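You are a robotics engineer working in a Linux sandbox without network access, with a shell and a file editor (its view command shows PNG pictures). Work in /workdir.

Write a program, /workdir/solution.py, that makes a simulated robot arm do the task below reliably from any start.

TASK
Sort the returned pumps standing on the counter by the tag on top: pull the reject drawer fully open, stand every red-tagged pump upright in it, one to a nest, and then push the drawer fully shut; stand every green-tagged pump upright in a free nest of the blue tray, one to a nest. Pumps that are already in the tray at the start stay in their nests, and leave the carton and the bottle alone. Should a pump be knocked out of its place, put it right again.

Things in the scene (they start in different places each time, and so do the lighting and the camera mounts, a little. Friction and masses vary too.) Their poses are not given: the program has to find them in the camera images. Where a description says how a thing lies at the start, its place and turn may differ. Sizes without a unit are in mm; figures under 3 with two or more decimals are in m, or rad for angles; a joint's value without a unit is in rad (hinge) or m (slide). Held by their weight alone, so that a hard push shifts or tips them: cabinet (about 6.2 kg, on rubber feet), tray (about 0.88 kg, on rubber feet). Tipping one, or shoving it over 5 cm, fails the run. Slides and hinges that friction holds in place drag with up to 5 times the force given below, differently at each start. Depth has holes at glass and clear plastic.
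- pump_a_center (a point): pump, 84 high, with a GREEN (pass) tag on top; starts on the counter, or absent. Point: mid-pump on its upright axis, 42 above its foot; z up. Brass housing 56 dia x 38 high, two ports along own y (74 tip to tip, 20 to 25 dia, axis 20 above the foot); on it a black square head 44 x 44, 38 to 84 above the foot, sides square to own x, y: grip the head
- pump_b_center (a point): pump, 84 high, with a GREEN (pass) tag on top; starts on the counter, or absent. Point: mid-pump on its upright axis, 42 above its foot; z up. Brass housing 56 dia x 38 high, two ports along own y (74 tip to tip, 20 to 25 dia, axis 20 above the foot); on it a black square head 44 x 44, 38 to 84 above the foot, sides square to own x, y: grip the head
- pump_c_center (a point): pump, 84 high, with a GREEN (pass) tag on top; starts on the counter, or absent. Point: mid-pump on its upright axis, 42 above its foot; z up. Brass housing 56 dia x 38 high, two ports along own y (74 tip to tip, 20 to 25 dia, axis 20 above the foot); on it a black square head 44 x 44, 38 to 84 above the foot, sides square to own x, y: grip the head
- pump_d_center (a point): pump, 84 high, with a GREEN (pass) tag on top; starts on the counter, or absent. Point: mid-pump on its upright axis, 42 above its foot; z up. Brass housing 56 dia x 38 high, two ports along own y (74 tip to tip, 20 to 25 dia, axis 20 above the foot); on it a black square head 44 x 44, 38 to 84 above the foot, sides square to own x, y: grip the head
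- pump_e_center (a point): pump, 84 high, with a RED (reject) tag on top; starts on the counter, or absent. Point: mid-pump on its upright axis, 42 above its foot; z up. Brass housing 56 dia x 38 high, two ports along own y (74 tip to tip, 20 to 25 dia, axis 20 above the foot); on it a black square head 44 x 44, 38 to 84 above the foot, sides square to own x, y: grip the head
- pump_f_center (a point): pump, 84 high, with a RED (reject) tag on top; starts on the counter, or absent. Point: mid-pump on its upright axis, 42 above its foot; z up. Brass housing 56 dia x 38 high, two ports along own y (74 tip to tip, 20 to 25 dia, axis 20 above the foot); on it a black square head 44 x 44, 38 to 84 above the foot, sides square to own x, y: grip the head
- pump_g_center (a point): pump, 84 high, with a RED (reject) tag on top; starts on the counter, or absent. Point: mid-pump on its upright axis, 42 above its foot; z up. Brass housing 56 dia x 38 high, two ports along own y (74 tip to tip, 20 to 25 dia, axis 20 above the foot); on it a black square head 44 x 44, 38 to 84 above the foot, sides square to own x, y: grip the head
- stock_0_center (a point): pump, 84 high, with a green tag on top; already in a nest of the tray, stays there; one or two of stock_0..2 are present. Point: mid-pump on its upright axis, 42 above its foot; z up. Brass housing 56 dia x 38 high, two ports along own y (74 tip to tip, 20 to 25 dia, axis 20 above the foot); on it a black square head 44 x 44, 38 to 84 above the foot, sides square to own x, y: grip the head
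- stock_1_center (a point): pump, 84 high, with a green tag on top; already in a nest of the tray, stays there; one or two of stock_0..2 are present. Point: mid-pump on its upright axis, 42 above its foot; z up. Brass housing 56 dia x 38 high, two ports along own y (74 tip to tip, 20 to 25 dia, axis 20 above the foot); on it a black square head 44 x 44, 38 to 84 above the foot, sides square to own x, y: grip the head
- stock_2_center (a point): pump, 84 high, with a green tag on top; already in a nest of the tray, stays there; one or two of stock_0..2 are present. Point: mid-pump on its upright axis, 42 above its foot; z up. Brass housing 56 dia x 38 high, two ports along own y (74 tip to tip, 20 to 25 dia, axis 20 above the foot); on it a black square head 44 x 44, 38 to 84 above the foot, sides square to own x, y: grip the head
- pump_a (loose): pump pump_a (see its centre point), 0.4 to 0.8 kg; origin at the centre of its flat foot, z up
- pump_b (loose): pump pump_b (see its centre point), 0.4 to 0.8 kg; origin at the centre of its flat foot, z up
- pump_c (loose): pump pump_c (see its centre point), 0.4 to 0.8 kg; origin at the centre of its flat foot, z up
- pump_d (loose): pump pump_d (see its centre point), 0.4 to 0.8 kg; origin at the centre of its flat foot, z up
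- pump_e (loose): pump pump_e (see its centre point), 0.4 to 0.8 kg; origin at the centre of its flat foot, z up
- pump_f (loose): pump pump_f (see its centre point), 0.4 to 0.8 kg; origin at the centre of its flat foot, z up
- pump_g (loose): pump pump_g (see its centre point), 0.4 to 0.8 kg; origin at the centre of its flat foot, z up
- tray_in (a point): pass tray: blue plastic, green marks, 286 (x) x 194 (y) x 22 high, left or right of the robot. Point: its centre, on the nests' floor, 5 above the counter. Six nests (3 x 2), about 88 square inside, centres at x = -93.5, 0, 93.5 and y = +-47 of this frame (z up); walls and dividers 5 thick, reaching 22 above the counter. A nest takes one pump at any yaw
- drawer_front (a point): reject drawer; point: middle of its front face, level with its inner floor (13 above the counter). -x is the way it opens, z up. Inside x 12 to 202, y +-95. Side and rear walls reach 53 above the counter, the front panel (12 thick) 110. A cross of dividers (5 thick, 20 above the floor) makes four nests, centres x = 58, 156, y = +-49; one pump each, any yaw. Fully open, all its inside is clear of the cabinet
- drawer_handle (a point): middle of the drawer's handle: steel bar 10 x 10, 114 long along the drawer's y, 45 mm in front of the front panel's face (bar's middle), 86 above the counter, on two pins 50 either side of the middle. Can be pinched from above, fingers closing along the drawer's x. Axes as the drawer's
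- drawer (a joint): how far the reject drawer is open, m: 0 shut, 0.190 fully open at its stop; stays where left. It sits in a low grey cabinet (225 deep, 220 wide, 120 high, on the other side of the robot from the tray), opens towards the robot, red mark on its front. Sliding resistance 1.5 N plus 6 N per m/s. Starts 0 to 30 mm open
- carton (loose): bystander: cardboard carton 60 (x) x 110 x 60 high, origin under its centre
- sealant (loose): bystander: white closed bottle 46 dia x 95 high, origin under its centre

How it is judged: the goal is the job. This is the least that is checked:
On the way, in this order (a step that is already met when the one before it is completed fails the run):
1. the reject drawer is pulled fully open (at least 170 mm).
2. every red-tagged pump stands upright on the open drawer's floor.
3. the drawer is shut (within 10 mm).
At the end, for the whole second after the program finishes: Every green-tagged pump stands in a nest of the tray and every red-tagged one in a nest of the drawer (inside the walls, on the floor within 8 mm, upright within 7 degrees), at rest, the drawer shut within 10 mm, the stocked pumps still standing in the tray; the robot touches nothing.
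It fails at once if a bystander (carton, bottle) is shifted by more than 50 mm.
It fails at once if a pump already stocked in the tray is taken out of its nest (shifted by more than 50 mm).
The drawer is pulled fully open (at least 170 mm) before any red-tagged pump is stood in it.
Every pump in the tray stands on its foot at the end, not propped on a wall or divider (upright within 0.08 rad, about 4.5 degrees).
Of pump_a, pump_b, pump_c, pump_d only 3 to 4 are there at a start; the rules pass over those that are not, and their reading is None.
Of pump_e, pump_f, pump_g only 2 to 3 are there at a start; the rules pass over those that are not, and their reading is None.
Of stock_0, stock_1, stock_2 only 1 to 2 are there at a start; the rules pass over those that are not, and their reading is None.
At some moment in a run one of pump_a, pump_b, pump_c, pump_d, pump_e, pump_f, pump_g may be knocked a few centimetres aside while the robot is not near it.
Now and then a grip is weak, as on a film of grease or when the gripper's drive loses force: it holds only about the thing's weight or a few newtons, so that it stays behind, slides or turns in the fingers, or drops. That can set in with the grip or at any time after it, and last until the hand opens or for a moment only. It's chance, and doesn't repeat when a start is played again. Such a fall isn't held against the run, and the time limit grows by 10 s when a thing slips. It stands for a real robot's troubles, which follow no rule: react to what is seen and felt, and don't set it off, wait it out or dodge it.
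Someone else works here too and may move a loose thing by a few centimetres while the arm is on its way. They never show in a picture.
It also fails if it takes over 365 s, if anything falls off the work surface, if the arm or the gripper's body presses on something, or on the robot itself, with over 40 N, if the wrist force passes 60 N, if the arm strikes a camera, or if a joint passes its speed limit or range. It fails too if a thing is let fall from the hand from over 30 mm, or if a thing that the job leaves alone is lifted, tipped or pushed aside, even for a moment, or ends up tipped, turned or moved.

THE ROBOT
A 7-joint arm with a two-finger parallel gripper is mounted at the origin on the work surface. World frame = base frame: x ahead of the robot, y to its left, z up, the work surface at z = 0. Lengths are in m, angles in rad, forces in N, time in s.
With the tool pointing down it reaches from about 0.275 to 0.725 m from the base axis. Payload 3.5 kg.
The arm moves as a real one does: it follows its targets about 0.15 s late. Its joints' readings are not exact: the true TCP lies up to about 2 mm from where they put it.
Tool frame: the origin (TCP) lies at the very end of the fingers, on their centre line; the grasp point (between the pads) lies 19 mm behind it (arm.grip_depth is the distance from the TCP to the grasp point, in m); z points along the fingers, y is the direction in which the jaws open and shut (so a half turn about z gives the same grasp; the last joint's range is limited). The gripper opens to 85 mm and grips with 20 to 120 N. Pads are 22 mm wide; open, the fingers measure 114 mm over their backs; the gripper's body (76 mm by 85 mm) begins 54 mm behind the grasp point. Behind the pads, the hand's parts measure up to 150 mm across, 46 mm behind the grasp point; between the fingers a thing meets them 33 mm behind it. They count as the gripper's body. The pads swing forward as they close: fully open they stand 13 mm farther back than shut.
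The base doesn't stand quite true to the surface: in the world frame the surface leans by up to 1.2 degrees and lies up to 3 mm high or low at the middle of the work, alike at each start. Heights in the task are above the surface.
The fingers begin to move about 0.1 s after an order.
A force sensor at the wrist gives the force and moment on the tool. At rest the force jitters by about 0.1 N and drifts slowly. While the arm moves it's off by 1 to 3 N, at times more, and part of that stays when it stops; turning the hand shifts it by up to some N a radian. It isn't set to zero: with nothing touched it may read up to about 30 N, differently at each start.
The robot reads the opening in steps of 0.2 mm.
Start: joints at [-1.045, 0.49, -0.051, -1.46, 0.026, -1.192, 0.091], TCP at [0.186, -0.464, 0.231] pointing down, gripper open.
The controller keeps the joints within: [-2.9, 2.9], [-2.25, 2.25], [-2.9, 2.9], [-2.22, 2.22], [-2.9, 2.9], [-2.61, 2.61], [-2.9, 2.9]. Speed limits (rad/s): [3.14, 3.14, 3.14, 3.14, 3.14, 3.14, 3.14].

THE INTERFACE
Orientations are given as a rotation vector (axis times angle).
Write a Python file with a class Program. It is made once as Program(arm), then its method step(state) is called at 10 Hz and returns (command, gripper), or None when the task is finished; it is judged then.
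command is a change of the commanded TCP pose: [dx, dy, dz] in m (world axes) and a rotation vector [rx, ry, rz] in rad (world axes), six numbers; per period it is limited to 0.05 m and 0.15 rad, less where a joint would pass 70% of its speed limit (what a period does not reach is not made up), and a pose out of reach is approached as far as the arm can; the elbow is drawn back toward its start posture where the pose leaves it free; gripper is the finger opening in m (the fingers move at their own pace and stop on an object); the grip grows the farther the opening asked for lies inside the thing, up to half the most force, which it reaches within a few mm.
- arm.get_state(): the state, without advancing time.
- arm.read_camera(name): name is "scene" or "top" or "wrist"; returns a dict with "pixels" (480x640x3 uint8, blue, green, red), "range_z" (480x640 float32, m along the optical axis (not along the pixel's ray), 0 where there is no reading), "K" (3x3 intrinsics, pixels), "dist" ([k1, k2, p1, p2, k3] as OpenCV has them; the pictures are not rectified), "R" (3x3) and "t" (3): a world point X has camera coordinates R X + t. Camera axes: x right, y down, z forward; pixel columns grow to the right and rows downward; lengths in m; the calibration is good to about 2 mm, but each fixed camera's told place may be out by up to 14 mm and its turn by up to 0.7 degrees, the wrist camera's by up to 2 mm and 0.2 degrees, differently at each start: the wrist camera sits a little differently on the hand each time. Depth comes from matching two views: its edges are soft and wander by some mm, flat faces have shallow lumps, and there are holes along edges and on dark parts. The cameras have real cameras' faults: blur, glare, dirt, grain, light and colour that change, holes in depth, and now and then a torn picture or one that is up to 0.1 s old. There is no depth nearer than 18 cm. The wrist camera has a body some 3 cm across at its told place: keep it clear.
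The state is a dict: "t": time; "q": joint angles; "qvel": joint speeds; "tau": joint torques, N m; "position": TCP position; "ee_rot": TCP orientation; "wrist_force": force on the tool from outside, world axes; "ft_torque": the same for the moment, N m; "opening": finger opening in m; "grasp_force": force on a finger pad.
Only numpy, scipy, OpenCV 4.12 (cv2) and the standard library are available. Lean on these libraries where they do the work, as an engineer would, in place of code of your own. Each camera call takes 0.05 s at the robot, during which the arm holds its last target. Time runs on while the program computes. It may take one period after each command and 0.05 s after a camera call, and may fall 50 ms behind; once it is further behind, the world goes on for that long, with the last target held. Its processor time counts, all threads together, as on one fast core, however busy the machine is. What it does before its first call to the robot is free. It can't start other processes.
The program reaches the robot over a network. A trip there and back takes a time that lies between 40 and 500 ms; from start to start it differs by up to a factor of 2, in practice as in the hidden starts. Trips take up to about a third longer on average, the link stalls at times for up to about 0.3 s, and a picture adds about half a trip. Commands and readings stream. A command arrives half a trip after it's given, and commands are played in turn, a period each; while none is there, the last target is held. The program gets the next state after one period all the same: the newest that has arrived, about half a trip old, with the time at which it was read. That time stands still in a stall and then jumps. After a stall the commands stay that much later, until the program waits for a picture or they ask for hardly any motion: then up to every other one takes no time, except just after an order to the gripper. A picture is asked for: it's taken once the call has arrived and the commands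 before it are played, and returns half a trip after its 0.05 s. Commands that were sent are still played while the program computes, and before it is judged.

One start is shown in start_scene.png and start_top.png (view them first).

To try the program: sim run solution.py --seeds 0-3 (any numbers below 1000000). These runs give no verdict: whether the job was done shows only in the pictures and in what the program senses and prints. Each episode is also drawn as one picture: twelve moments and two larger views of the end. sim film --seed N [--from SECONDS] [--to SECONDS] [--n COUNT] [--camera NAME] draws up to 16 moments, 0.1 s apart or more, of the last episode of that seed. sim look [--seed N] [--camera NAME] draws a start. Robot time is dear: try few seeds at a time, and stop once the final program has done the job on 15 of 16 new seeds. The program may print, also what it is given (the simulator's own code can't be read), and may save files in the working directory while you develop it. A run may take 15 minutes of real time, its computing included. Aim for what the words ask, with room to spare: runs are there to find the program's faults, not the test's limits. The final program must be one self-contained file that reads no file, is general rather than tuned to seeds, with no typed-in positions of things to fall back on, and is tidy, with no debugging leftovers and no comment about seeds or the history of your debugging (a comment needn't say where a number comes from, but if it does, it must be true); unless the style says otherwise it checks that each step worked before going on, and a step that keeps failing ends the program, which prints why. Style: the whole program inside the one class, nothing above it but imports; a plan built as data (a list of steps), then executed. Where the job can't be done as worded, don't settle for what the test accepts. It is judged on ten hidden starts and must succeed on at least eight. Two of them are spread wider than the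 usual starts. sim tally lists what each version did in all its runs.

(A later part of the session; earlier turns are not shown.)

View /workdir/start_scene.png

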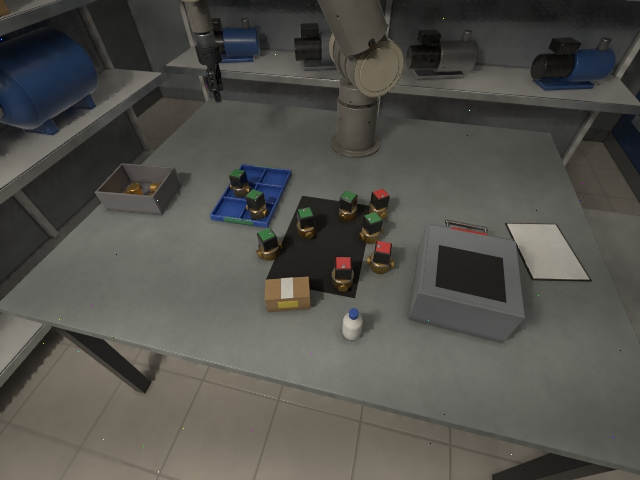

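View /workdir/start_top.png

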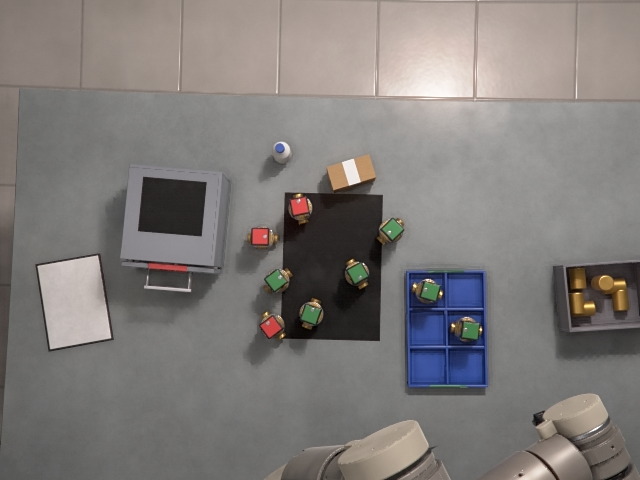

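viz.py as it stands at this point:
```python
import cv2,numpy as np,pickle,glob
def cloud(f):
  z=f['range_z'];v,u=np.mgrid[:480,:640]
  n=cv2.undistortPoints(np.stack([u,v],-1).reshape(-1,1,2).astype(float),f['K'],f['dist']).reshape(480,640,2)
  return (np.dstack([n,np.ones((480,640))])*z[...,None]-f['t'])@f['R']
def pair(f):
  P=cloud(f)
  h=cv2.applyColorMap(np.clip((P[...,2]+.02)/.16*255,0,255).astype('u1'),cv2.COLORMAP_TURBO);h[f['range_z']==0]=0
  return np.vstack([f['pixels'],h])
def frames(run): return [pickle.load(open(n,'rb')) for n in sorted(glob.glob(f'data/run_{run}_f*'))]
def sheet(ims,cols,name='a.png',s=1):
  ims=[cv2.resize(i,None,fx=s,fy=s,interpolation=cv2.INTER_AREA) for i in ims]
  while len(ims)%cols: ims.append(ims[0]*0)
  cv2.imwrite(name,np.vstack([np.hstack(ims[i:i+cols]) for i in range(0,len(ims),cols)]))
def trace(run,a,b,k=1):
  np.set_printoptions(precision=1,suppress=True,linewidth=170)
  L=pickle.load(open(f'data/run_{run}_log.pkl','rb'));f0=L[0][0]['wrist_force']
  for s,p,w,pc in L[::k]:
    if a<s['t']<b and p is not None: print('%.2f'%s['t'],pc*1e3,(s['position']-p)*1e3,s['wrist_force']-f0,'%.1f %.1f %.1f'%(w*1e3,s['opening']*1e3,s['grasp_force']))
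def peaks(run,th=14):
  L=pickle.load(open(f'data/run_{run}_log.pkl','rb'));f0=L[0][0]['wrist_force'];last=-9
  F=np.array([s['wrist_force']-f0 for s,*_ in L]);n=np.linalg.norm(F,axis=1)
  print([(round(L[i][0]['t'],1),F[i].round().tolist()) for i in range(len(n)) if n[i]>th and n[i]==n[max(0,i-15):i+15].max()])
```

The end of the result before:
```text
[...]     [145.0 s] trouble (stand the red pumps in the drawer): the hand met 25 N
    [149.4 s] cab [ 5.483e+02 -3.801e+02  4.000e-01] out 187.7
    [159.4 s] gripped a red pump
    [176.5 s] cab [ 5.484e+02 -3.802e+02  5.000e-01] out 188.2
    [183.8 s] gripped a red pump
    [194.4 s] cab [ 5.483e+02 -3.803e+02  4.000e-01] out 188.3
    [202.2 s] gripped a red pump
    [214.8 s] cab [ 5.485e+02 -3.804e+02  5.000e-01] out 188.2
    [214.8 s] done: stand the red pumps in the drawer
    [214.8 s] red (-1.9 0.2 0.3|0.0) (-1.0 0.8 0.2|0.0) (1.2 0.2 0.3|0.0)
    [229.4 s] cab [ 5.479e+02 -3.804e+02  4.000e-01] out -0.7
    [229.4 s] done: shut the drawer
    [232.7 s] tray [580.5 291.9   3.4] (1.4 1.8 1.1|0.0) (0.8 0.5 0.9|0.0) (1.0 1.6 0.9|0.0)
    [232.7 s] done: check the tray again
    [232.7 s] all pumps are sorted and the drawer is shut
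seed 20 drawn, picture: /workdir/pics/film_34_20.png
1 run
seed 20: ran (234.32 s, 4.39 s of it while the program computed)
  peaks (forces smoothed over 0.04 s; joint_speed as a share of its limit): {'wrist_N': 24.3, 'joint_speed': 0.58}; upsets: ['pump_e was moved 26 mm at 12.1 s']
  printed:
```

```bash
cd /workdir; awk 'length>120' solution.py; md5sum solution.py; sim run solution.py --seeds 100-107 > fin1.txt; grep -v -e gripped -e 'done:' fin1.txt
```

```text
728d2003b55702f9d53d7ada59b8a71d  solution.py
seed 100: ran (213.39 s, 1.05 s of it while the program computed)
  peaks (forces smoothed over 0.04 s; joint_speed as a share of its limit): {'wrist_N': 18.47, 'joint_speed': 0.47}; upsets: ['pump_g knocked at 8.7 s']
  printed:
    [ 13.6 s] pumps: {'green': 5, 'red': 3}, of which 1 in the tray
    [ 42.9 s] trouble (stand the green pumps in the tray): the grip has only 15 N
    [143.1 s] the pump may have slid in the fingers; feeling for the floor
    [211.8 s] all pumps are sorted and the drawer is shut
seed 101: ran (145.81 s, 0.47 s of it while the program computed)
  peaks (forces smoothed over 0.04 s; joint_speed as a share of its limit): {'wrist_N': 16.48, 'joint_speed': 0.47}; upsets: ['pump_b knocked at 32.5 s']
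  printed:
    [ 13.8 s] pumps: {'green': 5, 'red': 2}, of which 2 in the tray
    [144.0 s] all pumps are sorted and the drawer is shut
seed 102: ran (161.84 s, 0.33 s of it while the program computed)
  peaks (forces smoothed over 0.04 s; joint_speed as a share of its limit): {'wrist_N': 19.61, 'joint_speed': 0.36}; upsets: ['pump_d knocked at 11.6 s', 'cabinet was moved 26 mm at 81.4 s']
  printed:
    [ 11.4 s] pumps: {'green': 4, 'red': 2}, of which 1 in the tray
    [ 82.3 s] trouble (open the drawer): the handle is no longer where it was seen
    [160.1 s] all pumps are sorted and the drawer is shut
seed 103: ran (191.14 s, 0.97 s of it while the program computed)
  peaks (forces smoothed over 0.04 s; joint_speed as a share of its limit): {'wrist_N': 30.58, 'joint_speed': 0.51}; upsets: ['pump_e was moved 18 mm at 15.4 s', 'pump_e knocked at 25.0 s']
  printed:
    [ 10.1 s] pumps: {'green': 5, 'red': 3}, of which 1 in the tray
    [189.2 s] all pumps are sorted and the drawer is shut
seed 104: ran (174.34 s, 0.56 s of it while the program computed)
  peaks (forces smoothed over 0.04 s; joint_speed as a share of its limit): {'wrist_N': 17.16, 'joint_speed': 0.44}; upsets: ['pump_a knocked at 33.6 s']
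  printed:
    [ 13.0 s] pumps: {'green': 5, 'red': 3}, of which 2 in the tray
    [172.6 s] all pumps are sorted and the drawer is shut
seed 105: ran (199.68 s, 0.6 s of it while the program computed)
  peaks (forces smoothed over 0.04 s; joint_speed as a share of its limit): {'wrist_N': 24.69, 'joint_speed': 0.35}; upsets: ['pump_e was moved 29 mm at 22.2 s', 'pump_c knocked at 37.1 s']
  printed:
    [ 15.4 s] pumps: {'green': 5, 'red': 3}, of which 2 in the tray
    [ 66.1 s] trouble (stand the green pumps in the tray): the grip has only 35 N
    [ 81.8 s] the pump may have slid in the fingers; feeling for the floor
    [127.4 s] the pump may have slid in the fingers; feeling for the floor
    [197.9 s] all pumps are sorted and the drawer is shut
seed 106: ran (165.38 s, 0.67 s of it while the program computed)
  peaks (forces smoothed over 0.04 s; joint_speed as a share of its limit): {'wrist_N': 15.87, 'joint_speed': 0.34}; upsets: ['pump_b knocked at 53.1 s']
  printed:
    [ 13.6 s] pumps: {'green': 5, 'red': 3}, of which 2 in the tray
    [ 42.1 s] the pump may have slid in the fingers; feeling for the floor
    [163.6 s] all pumps are sorted and the drawer is shut
seed 107: ran (173.28 s, 0.49 s of it while the program computed)
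  peaks (forces smoothed over 0.04 s; joint_speed as a share of its limit): {'wrist_N': 25.4, 'joint_speed': 0.47}; upsets: ['pump_d knocked at 54.8 s']
  printed:
    [ 12.2 s] pumps: {'green': 4, 'red': 3}, of which 1 in the tray
    [121.2 s] the pump may have slid in the fingers; feeling for the floor
    [171.6 s] all pumps are sorted and the drawer is shut
seed 100 drawn, picture: /workdir/pics/film_42_100.png
seed 101 drawn, picture: /workdir/pics/film_42_101.png
seed 102 drawn, picture: /workdir/pics/film_42_102.png
seed 103 drawn, picture: /workdir/pics/film_42_103.png
seed 104 drawn, picture: /workdir/pics/film_42_104.png
seed 105 drawn, picture: /workdir/pics/film_42_105.png
seed 106 drawn, picture: /workdir/pics/film_42_106.png
seed 107 drawn, picture: /workdir/pics/film_42_107.png
8 run
```

```bash
cd /workdir; sim run solution.py --seeds 108-115 > fin2.txt; grep -v -e gripped -e 'done:' -e drawn fin2.txt
python3 - <<'E'
import cv2,glob,numpy as np
from viz import sheet
for k,name in ((100,'a.png'),(108,'b.png')):
    ims=[]
    for s in range(k,k+8):
        im=cv2.imread(sorted(glob.glob(f'pics/film_*_{s}.png'))[-1])
        row=np.hstack([im[450:675,300:900],cv2.resize(im[675:],None,fx=.5,fy=.5,interpolation=cv2.INTER_AREA)[:225]])
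        big=np.vstack([cv2.resize(im[450:675,300:1200],(1200,300)),im[675:]]); cv2.putText(big,str(s),(540,60),0,1.5,(0,255,255),3); ims.append(big)
    sheet(ims,2,name,s=.75)
E
```

View /workdir/a.png

View /workdir/b.png

```text
seed 108: ran (176.76 s, 0.68 s of it while the program computed)
  peaks (forces smoothed over 0.04 s; joint_speed as a share of its limit): {'wrist_N': 20.45, 'joint_speed': 0.45}; upsets: ['pump_e was moved 27 mm at 16.9 s', 'pump_c knocked at 57.6 s']
  printed:
    [ 12.5 s] pumps: {'green': 5, 'red': 2}, of which 1 in the tray
    [ 25.6 s] the pump may have slid in the fingers; feeling for the floor
    [145.2 s] the pump may have slid in the fingers; feeling for the floor
    [175.0 s] all pumps are sorted and the drawer is shut
seed 109: ran (219.19 s, 0.73 s of it while the program computed)
  peaks (forces smoothed over 0.04 s; joint_speed as a share of its limit): {'wrist_N': 15.7, 'joint_speed': 0.37}
  printed:
    [ 15.7 s] pumps: {'green': 4, 'red': 3}, of which 1 in the tray
    [157.5 s] trouble (stand the red pumps in the drawer): the grip has only 14 N
    [217.5 s] all pumps are sorted and the drawer is shut
seed 110: ran (171.34 s, 0.64 s of it while the program computed)
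  peaks (forces smoothed over 0.04 s; joint_speed as a share of its limit): {'wrist_N': 16.14, 'joint_speed': 0.35}; upsets: ['pump_e knocked at 52.1 s']
  printed:
    [ 14.1 s] pumps: {'green': 4, 'red': 3}, of which 1 in the tray
    [169.7 s] all pumps are sorted and the drawer is shut
seed 111: ran (157.9 s, 0.53 s of it while the program computed)
  peaks (forces smoothed over 0.04 s; joint_speed as a share of its limit): {'wrist_N': 18.42, 'joint_speed': 0.34}; upsets: ['pump_a knocked at 13.7 s']
  printed:
    [  9.1 s] pumps: {'green': 5, 'red': 2}, of which 2 in the tray
    [ 58.4 s] trouble (stand the green pumps in the tray): the pump slipped out of the fingers
    [156.2 s] all pumps are sorted and the drawer is shut
seed 112: ran (164.41 s, 0.76 s of it while the program computed)
  peaks (forces smoothed over 0.04 s; joint_speed as a share of its limit): {'wrist_N': 23.47, 'joint_speed': 0.37}; upsets: ['pump_a knocked at 71.6 s']
  printed:
    [ 15.3 s] pumps: {'green': 5, 'red': 2}, of which 1 in the tray
    [ 60.0 s] the pump may have slid in the fingers; feeling for the floor
    [162.8 s] all pumps are sorted and the drawer is shut
seed 113: ran (184.78 s, 0.91 s of it while the program computed)
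  peaks (forces smoothed over 0.04 s; joint_speed as a share of its limit): {'wrist_N': 18.52, 'joint_speed': 0.34}
  printed:
    [ 10.2 s] pumps: {'green': 5, 'red': 3}, of which 2 in the tray
    [ 20.0 s] trouble (stand the green pumps in the tray): the grip has only 27 N
    [ 45.9 s] trouble (stand the green pumps in the tray): the grip has only 22 N
    [117.4 s] the pump may have slid in the fingers; feeling for the floor
    [182.9 s] all pumps are sorted and the drawer is shut
seed 114: ran (152.32 s, 0.49 s of it while the program computed)
  peaks (forces smoothed over 0.04 s; joint_speed as a share of its limit): {'wrist_N': 17.92, 'joint_speed': 0.36}; upsets: ['pump_c knocked at 9.5 s']
  printed:
    [ 13.6 s] pumps: {'green': 4, 'red': 2}, of which 1 in the tray
    [150.7 s] all pumps are sorted and the drawer is shut
seed 115: ran (175.86 s, 0.35 s of it while the program computed)
  peaks (forces smoothed over 0.04 s; joint_speed as a share of its limit): {'wrist_N': 23.23, 'joint_speed': 0.36}; upsets: ['pump_a knocked at 36.5 s']
  printed:
    [ 13.2 s] pumps: {'green': 4, 'red': 2}, of which 1 in the tray
    [135.8 s] trouble (stand the red pumps in the drawer): the grip has only 34 N
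    [174.1 s] all pumps are sorted and the drawer is shut
8 run
```

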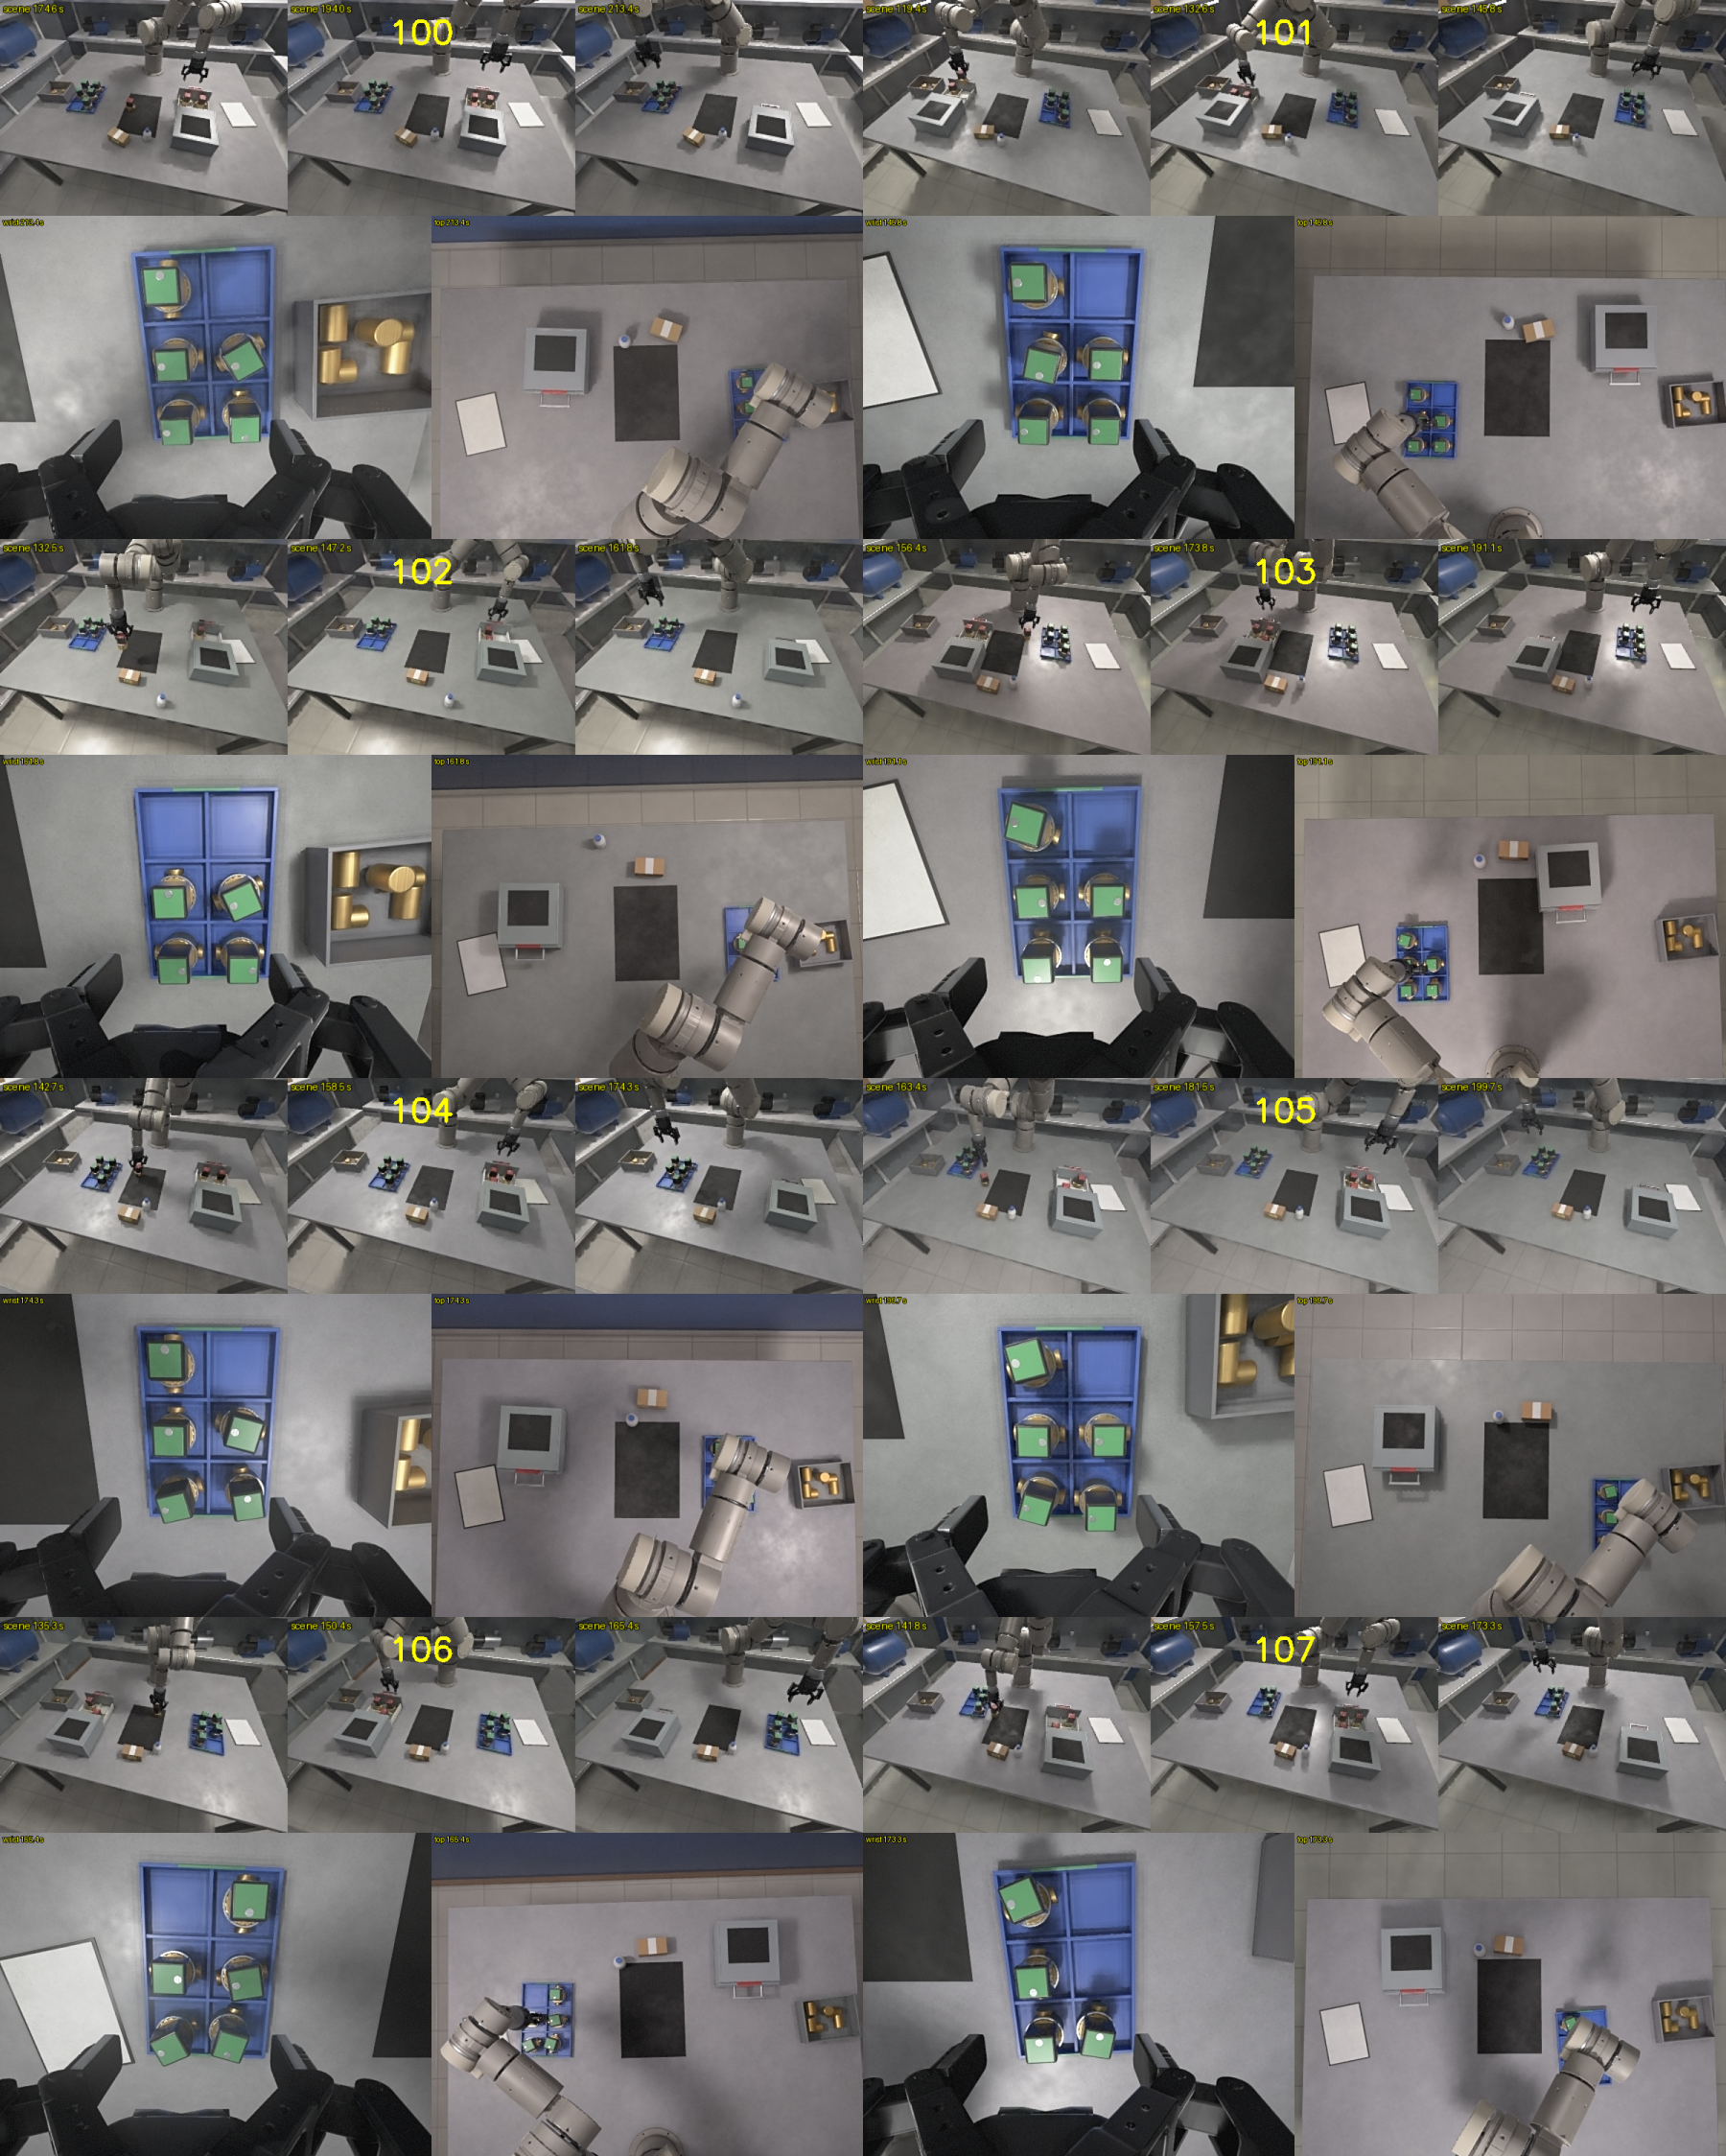

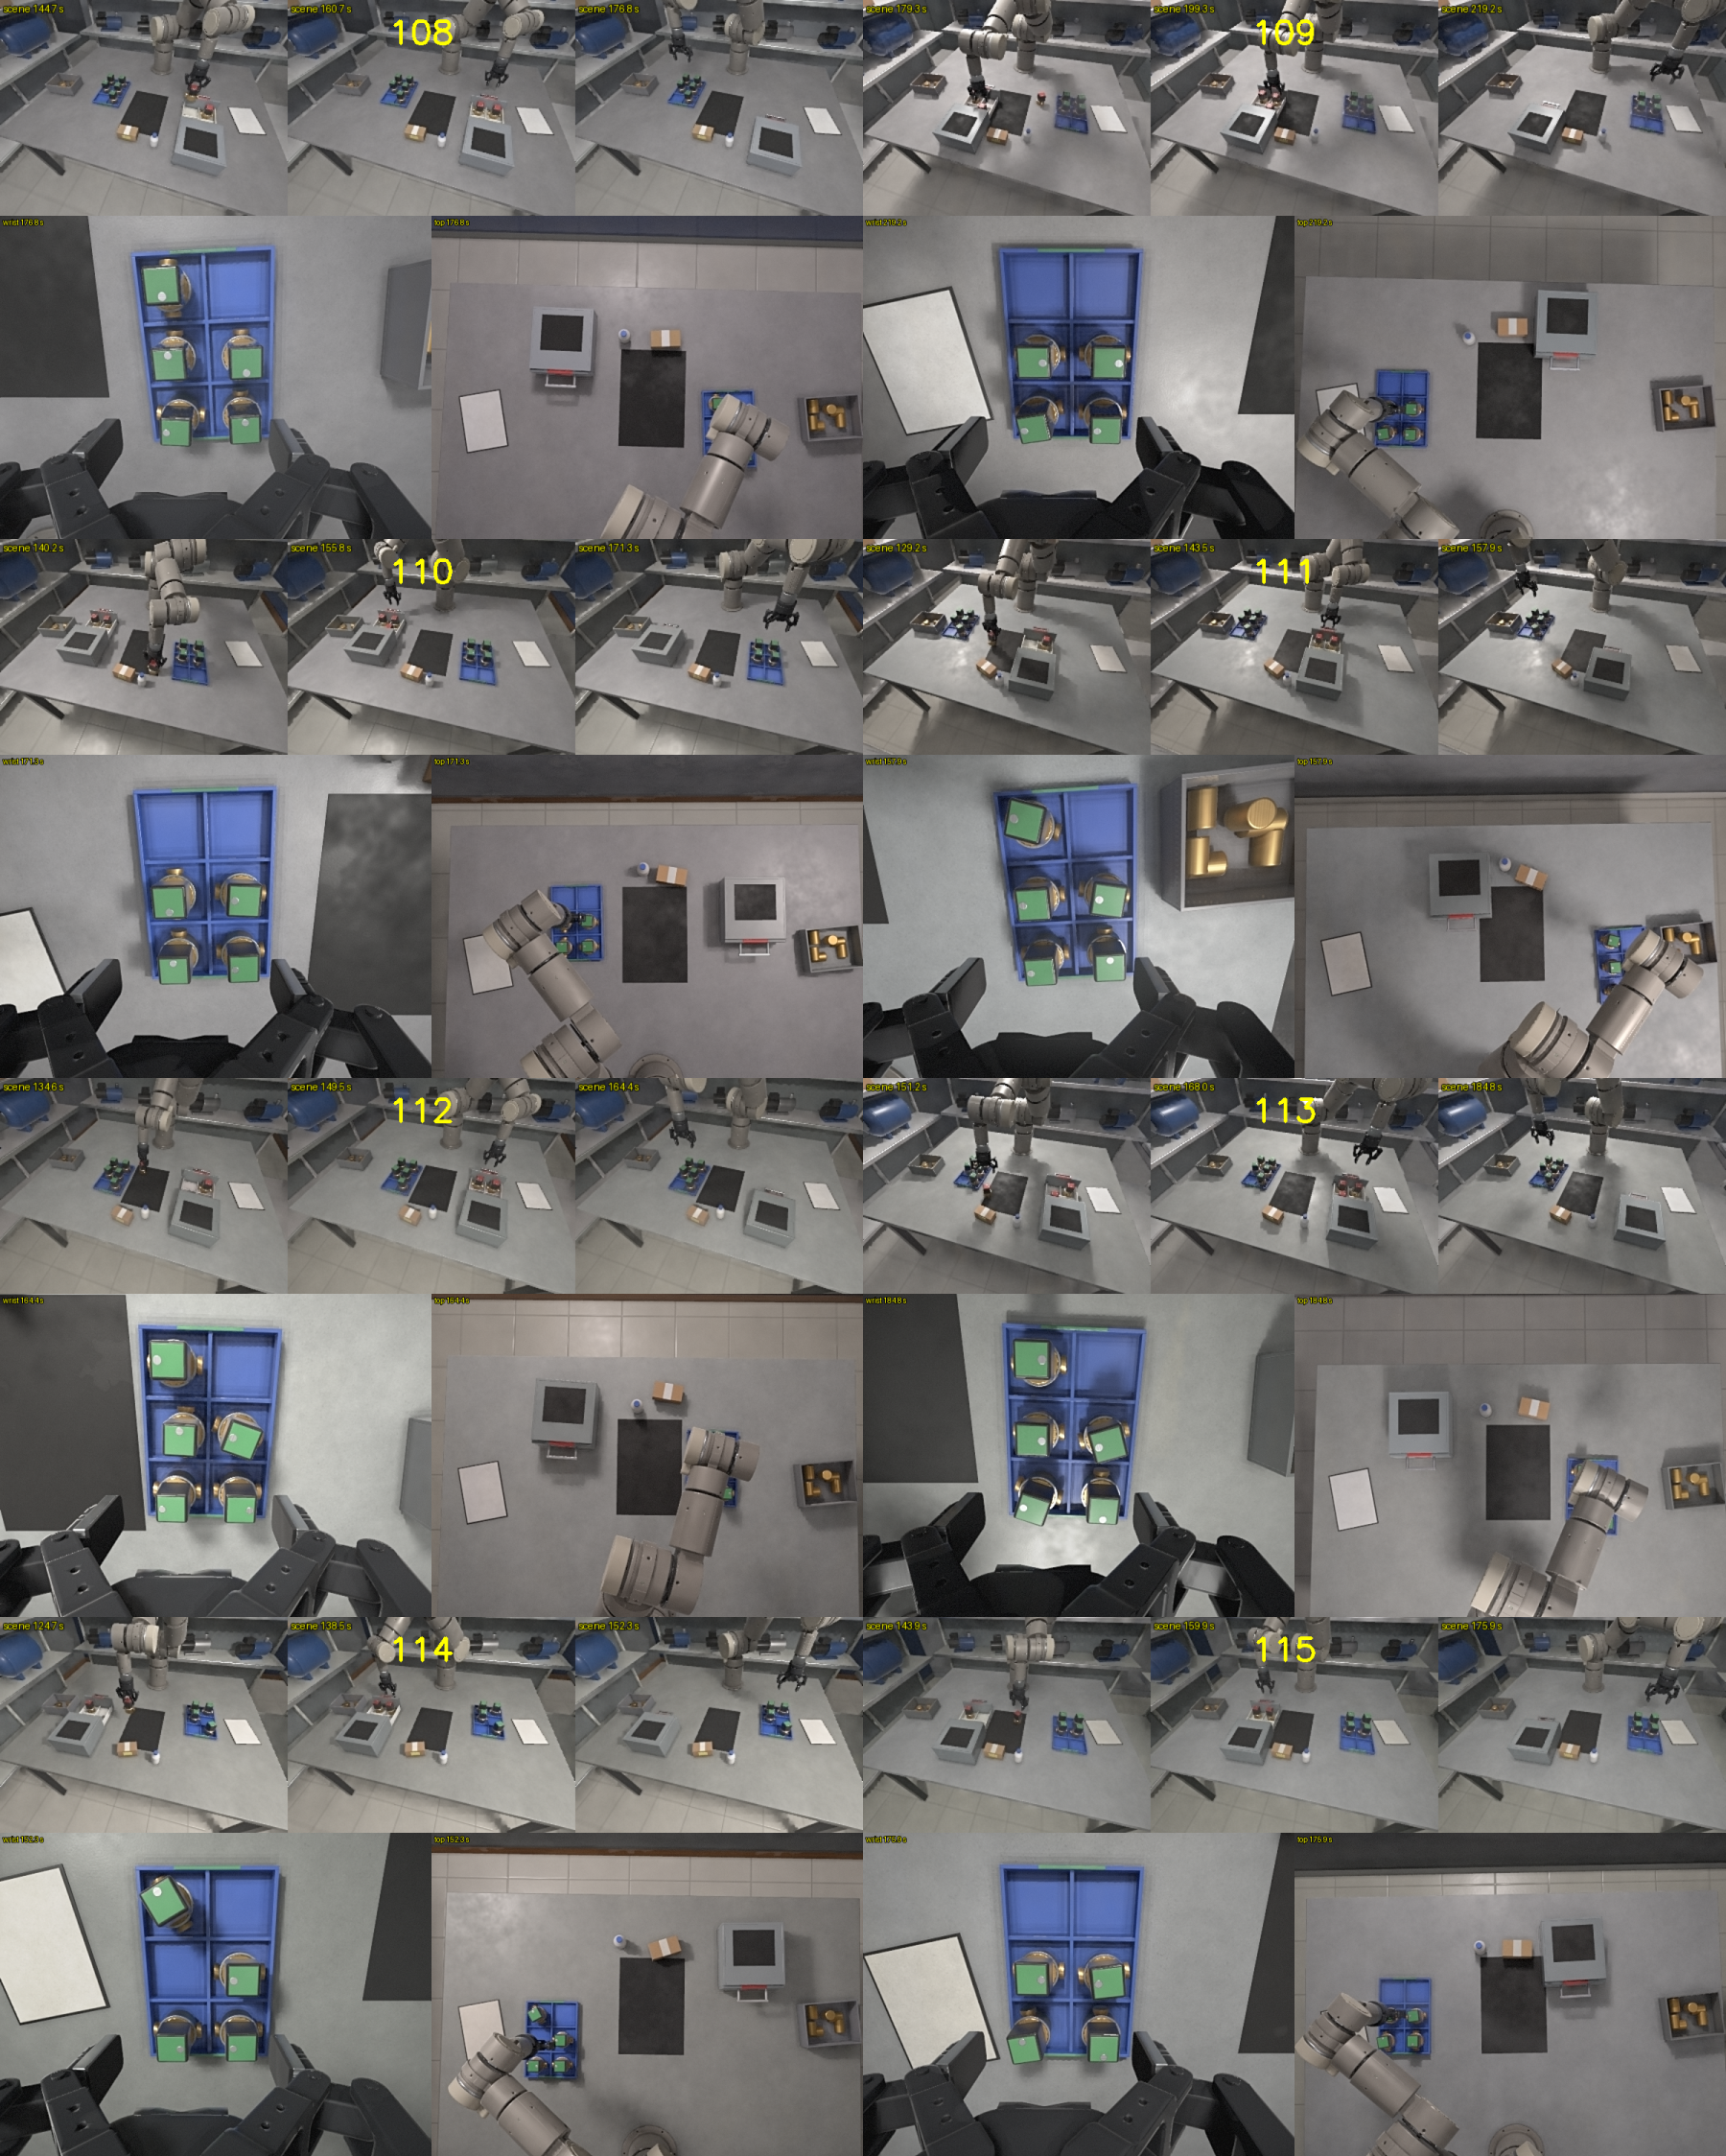

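```bash
cd /workdir && md5sum solution.py && sim tally 2>&1 | tail -60
```

```text
728d2003b55702f9d53d7ada59b8a71d  solution.py
versions 1-5: 7 runs
version 6, dev.py: 1 runs, on seeds 4; peak wrist force 13 N, highest fall 70 mm, largest shift of a thing to be left alone 0 mm
version 7, dev.py: 2 runs, on seeds 4-5; peak wrist force 23 N, highest fall 82 mm, largest shift of a thing to be left alone 0 mm
version 8, dev.py: 2 runs, on seeds 4,6; peak wrist force 19 N, highest fall 86 mm, largest shift of a thing to be left alone 2 mm
version 9, dev.py: 4 runs, on seeds 7-10; peak wrist force 36 N, highest fall 0 mm, largest shift of a thing to be left alone 0 mm
version 10, dev.py: 4 runs, on seeds 8-9,11-12; peak wrist force 39 N, highest fall 0 mm, largest shift of a thing to be left alone 0 mm
version 11, dev.py: 4 runs, on seeds 8,13-15; peak wrist force 23 N, highest fall 0 mm, largest shift of a thing to be left alone 0 mm
version 12, dev.py: 4 runs, on seeds 13,16-18; peak wrist force 25 N, highest fall 0 mm, largest shift of a thing to be left alone 0 mm
version 13, dev.py: 3 runs, on seeds 19-21; peak wrist force 28 N, highest fall 2 mm, largest shift of a thing to be left alone 1 mm
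version 14, dev.py: 1 runs, on seeds 20; peak wrist force 17 N, highest fall 3 mm, largest shift of a thing to be left alone 0 mm
version 15, dev.py: 1 runs, on seeds 22; peak wrist force 17 N, highest fall 0 mm, largest shift of a thing to be left alone 0 mm
version 16, dev.py: 1 runs, on seeds 20; peak wrist force 24 N, highest fall 0 mm, largest shift of a thing to be left alone 0 mm
version 17, solution.py as it stands: 16 runs, on seeds 100-115; peak wrist force 31 N, highest fall 3 mm, largest shift of a thing to be left alone 0 mm
```

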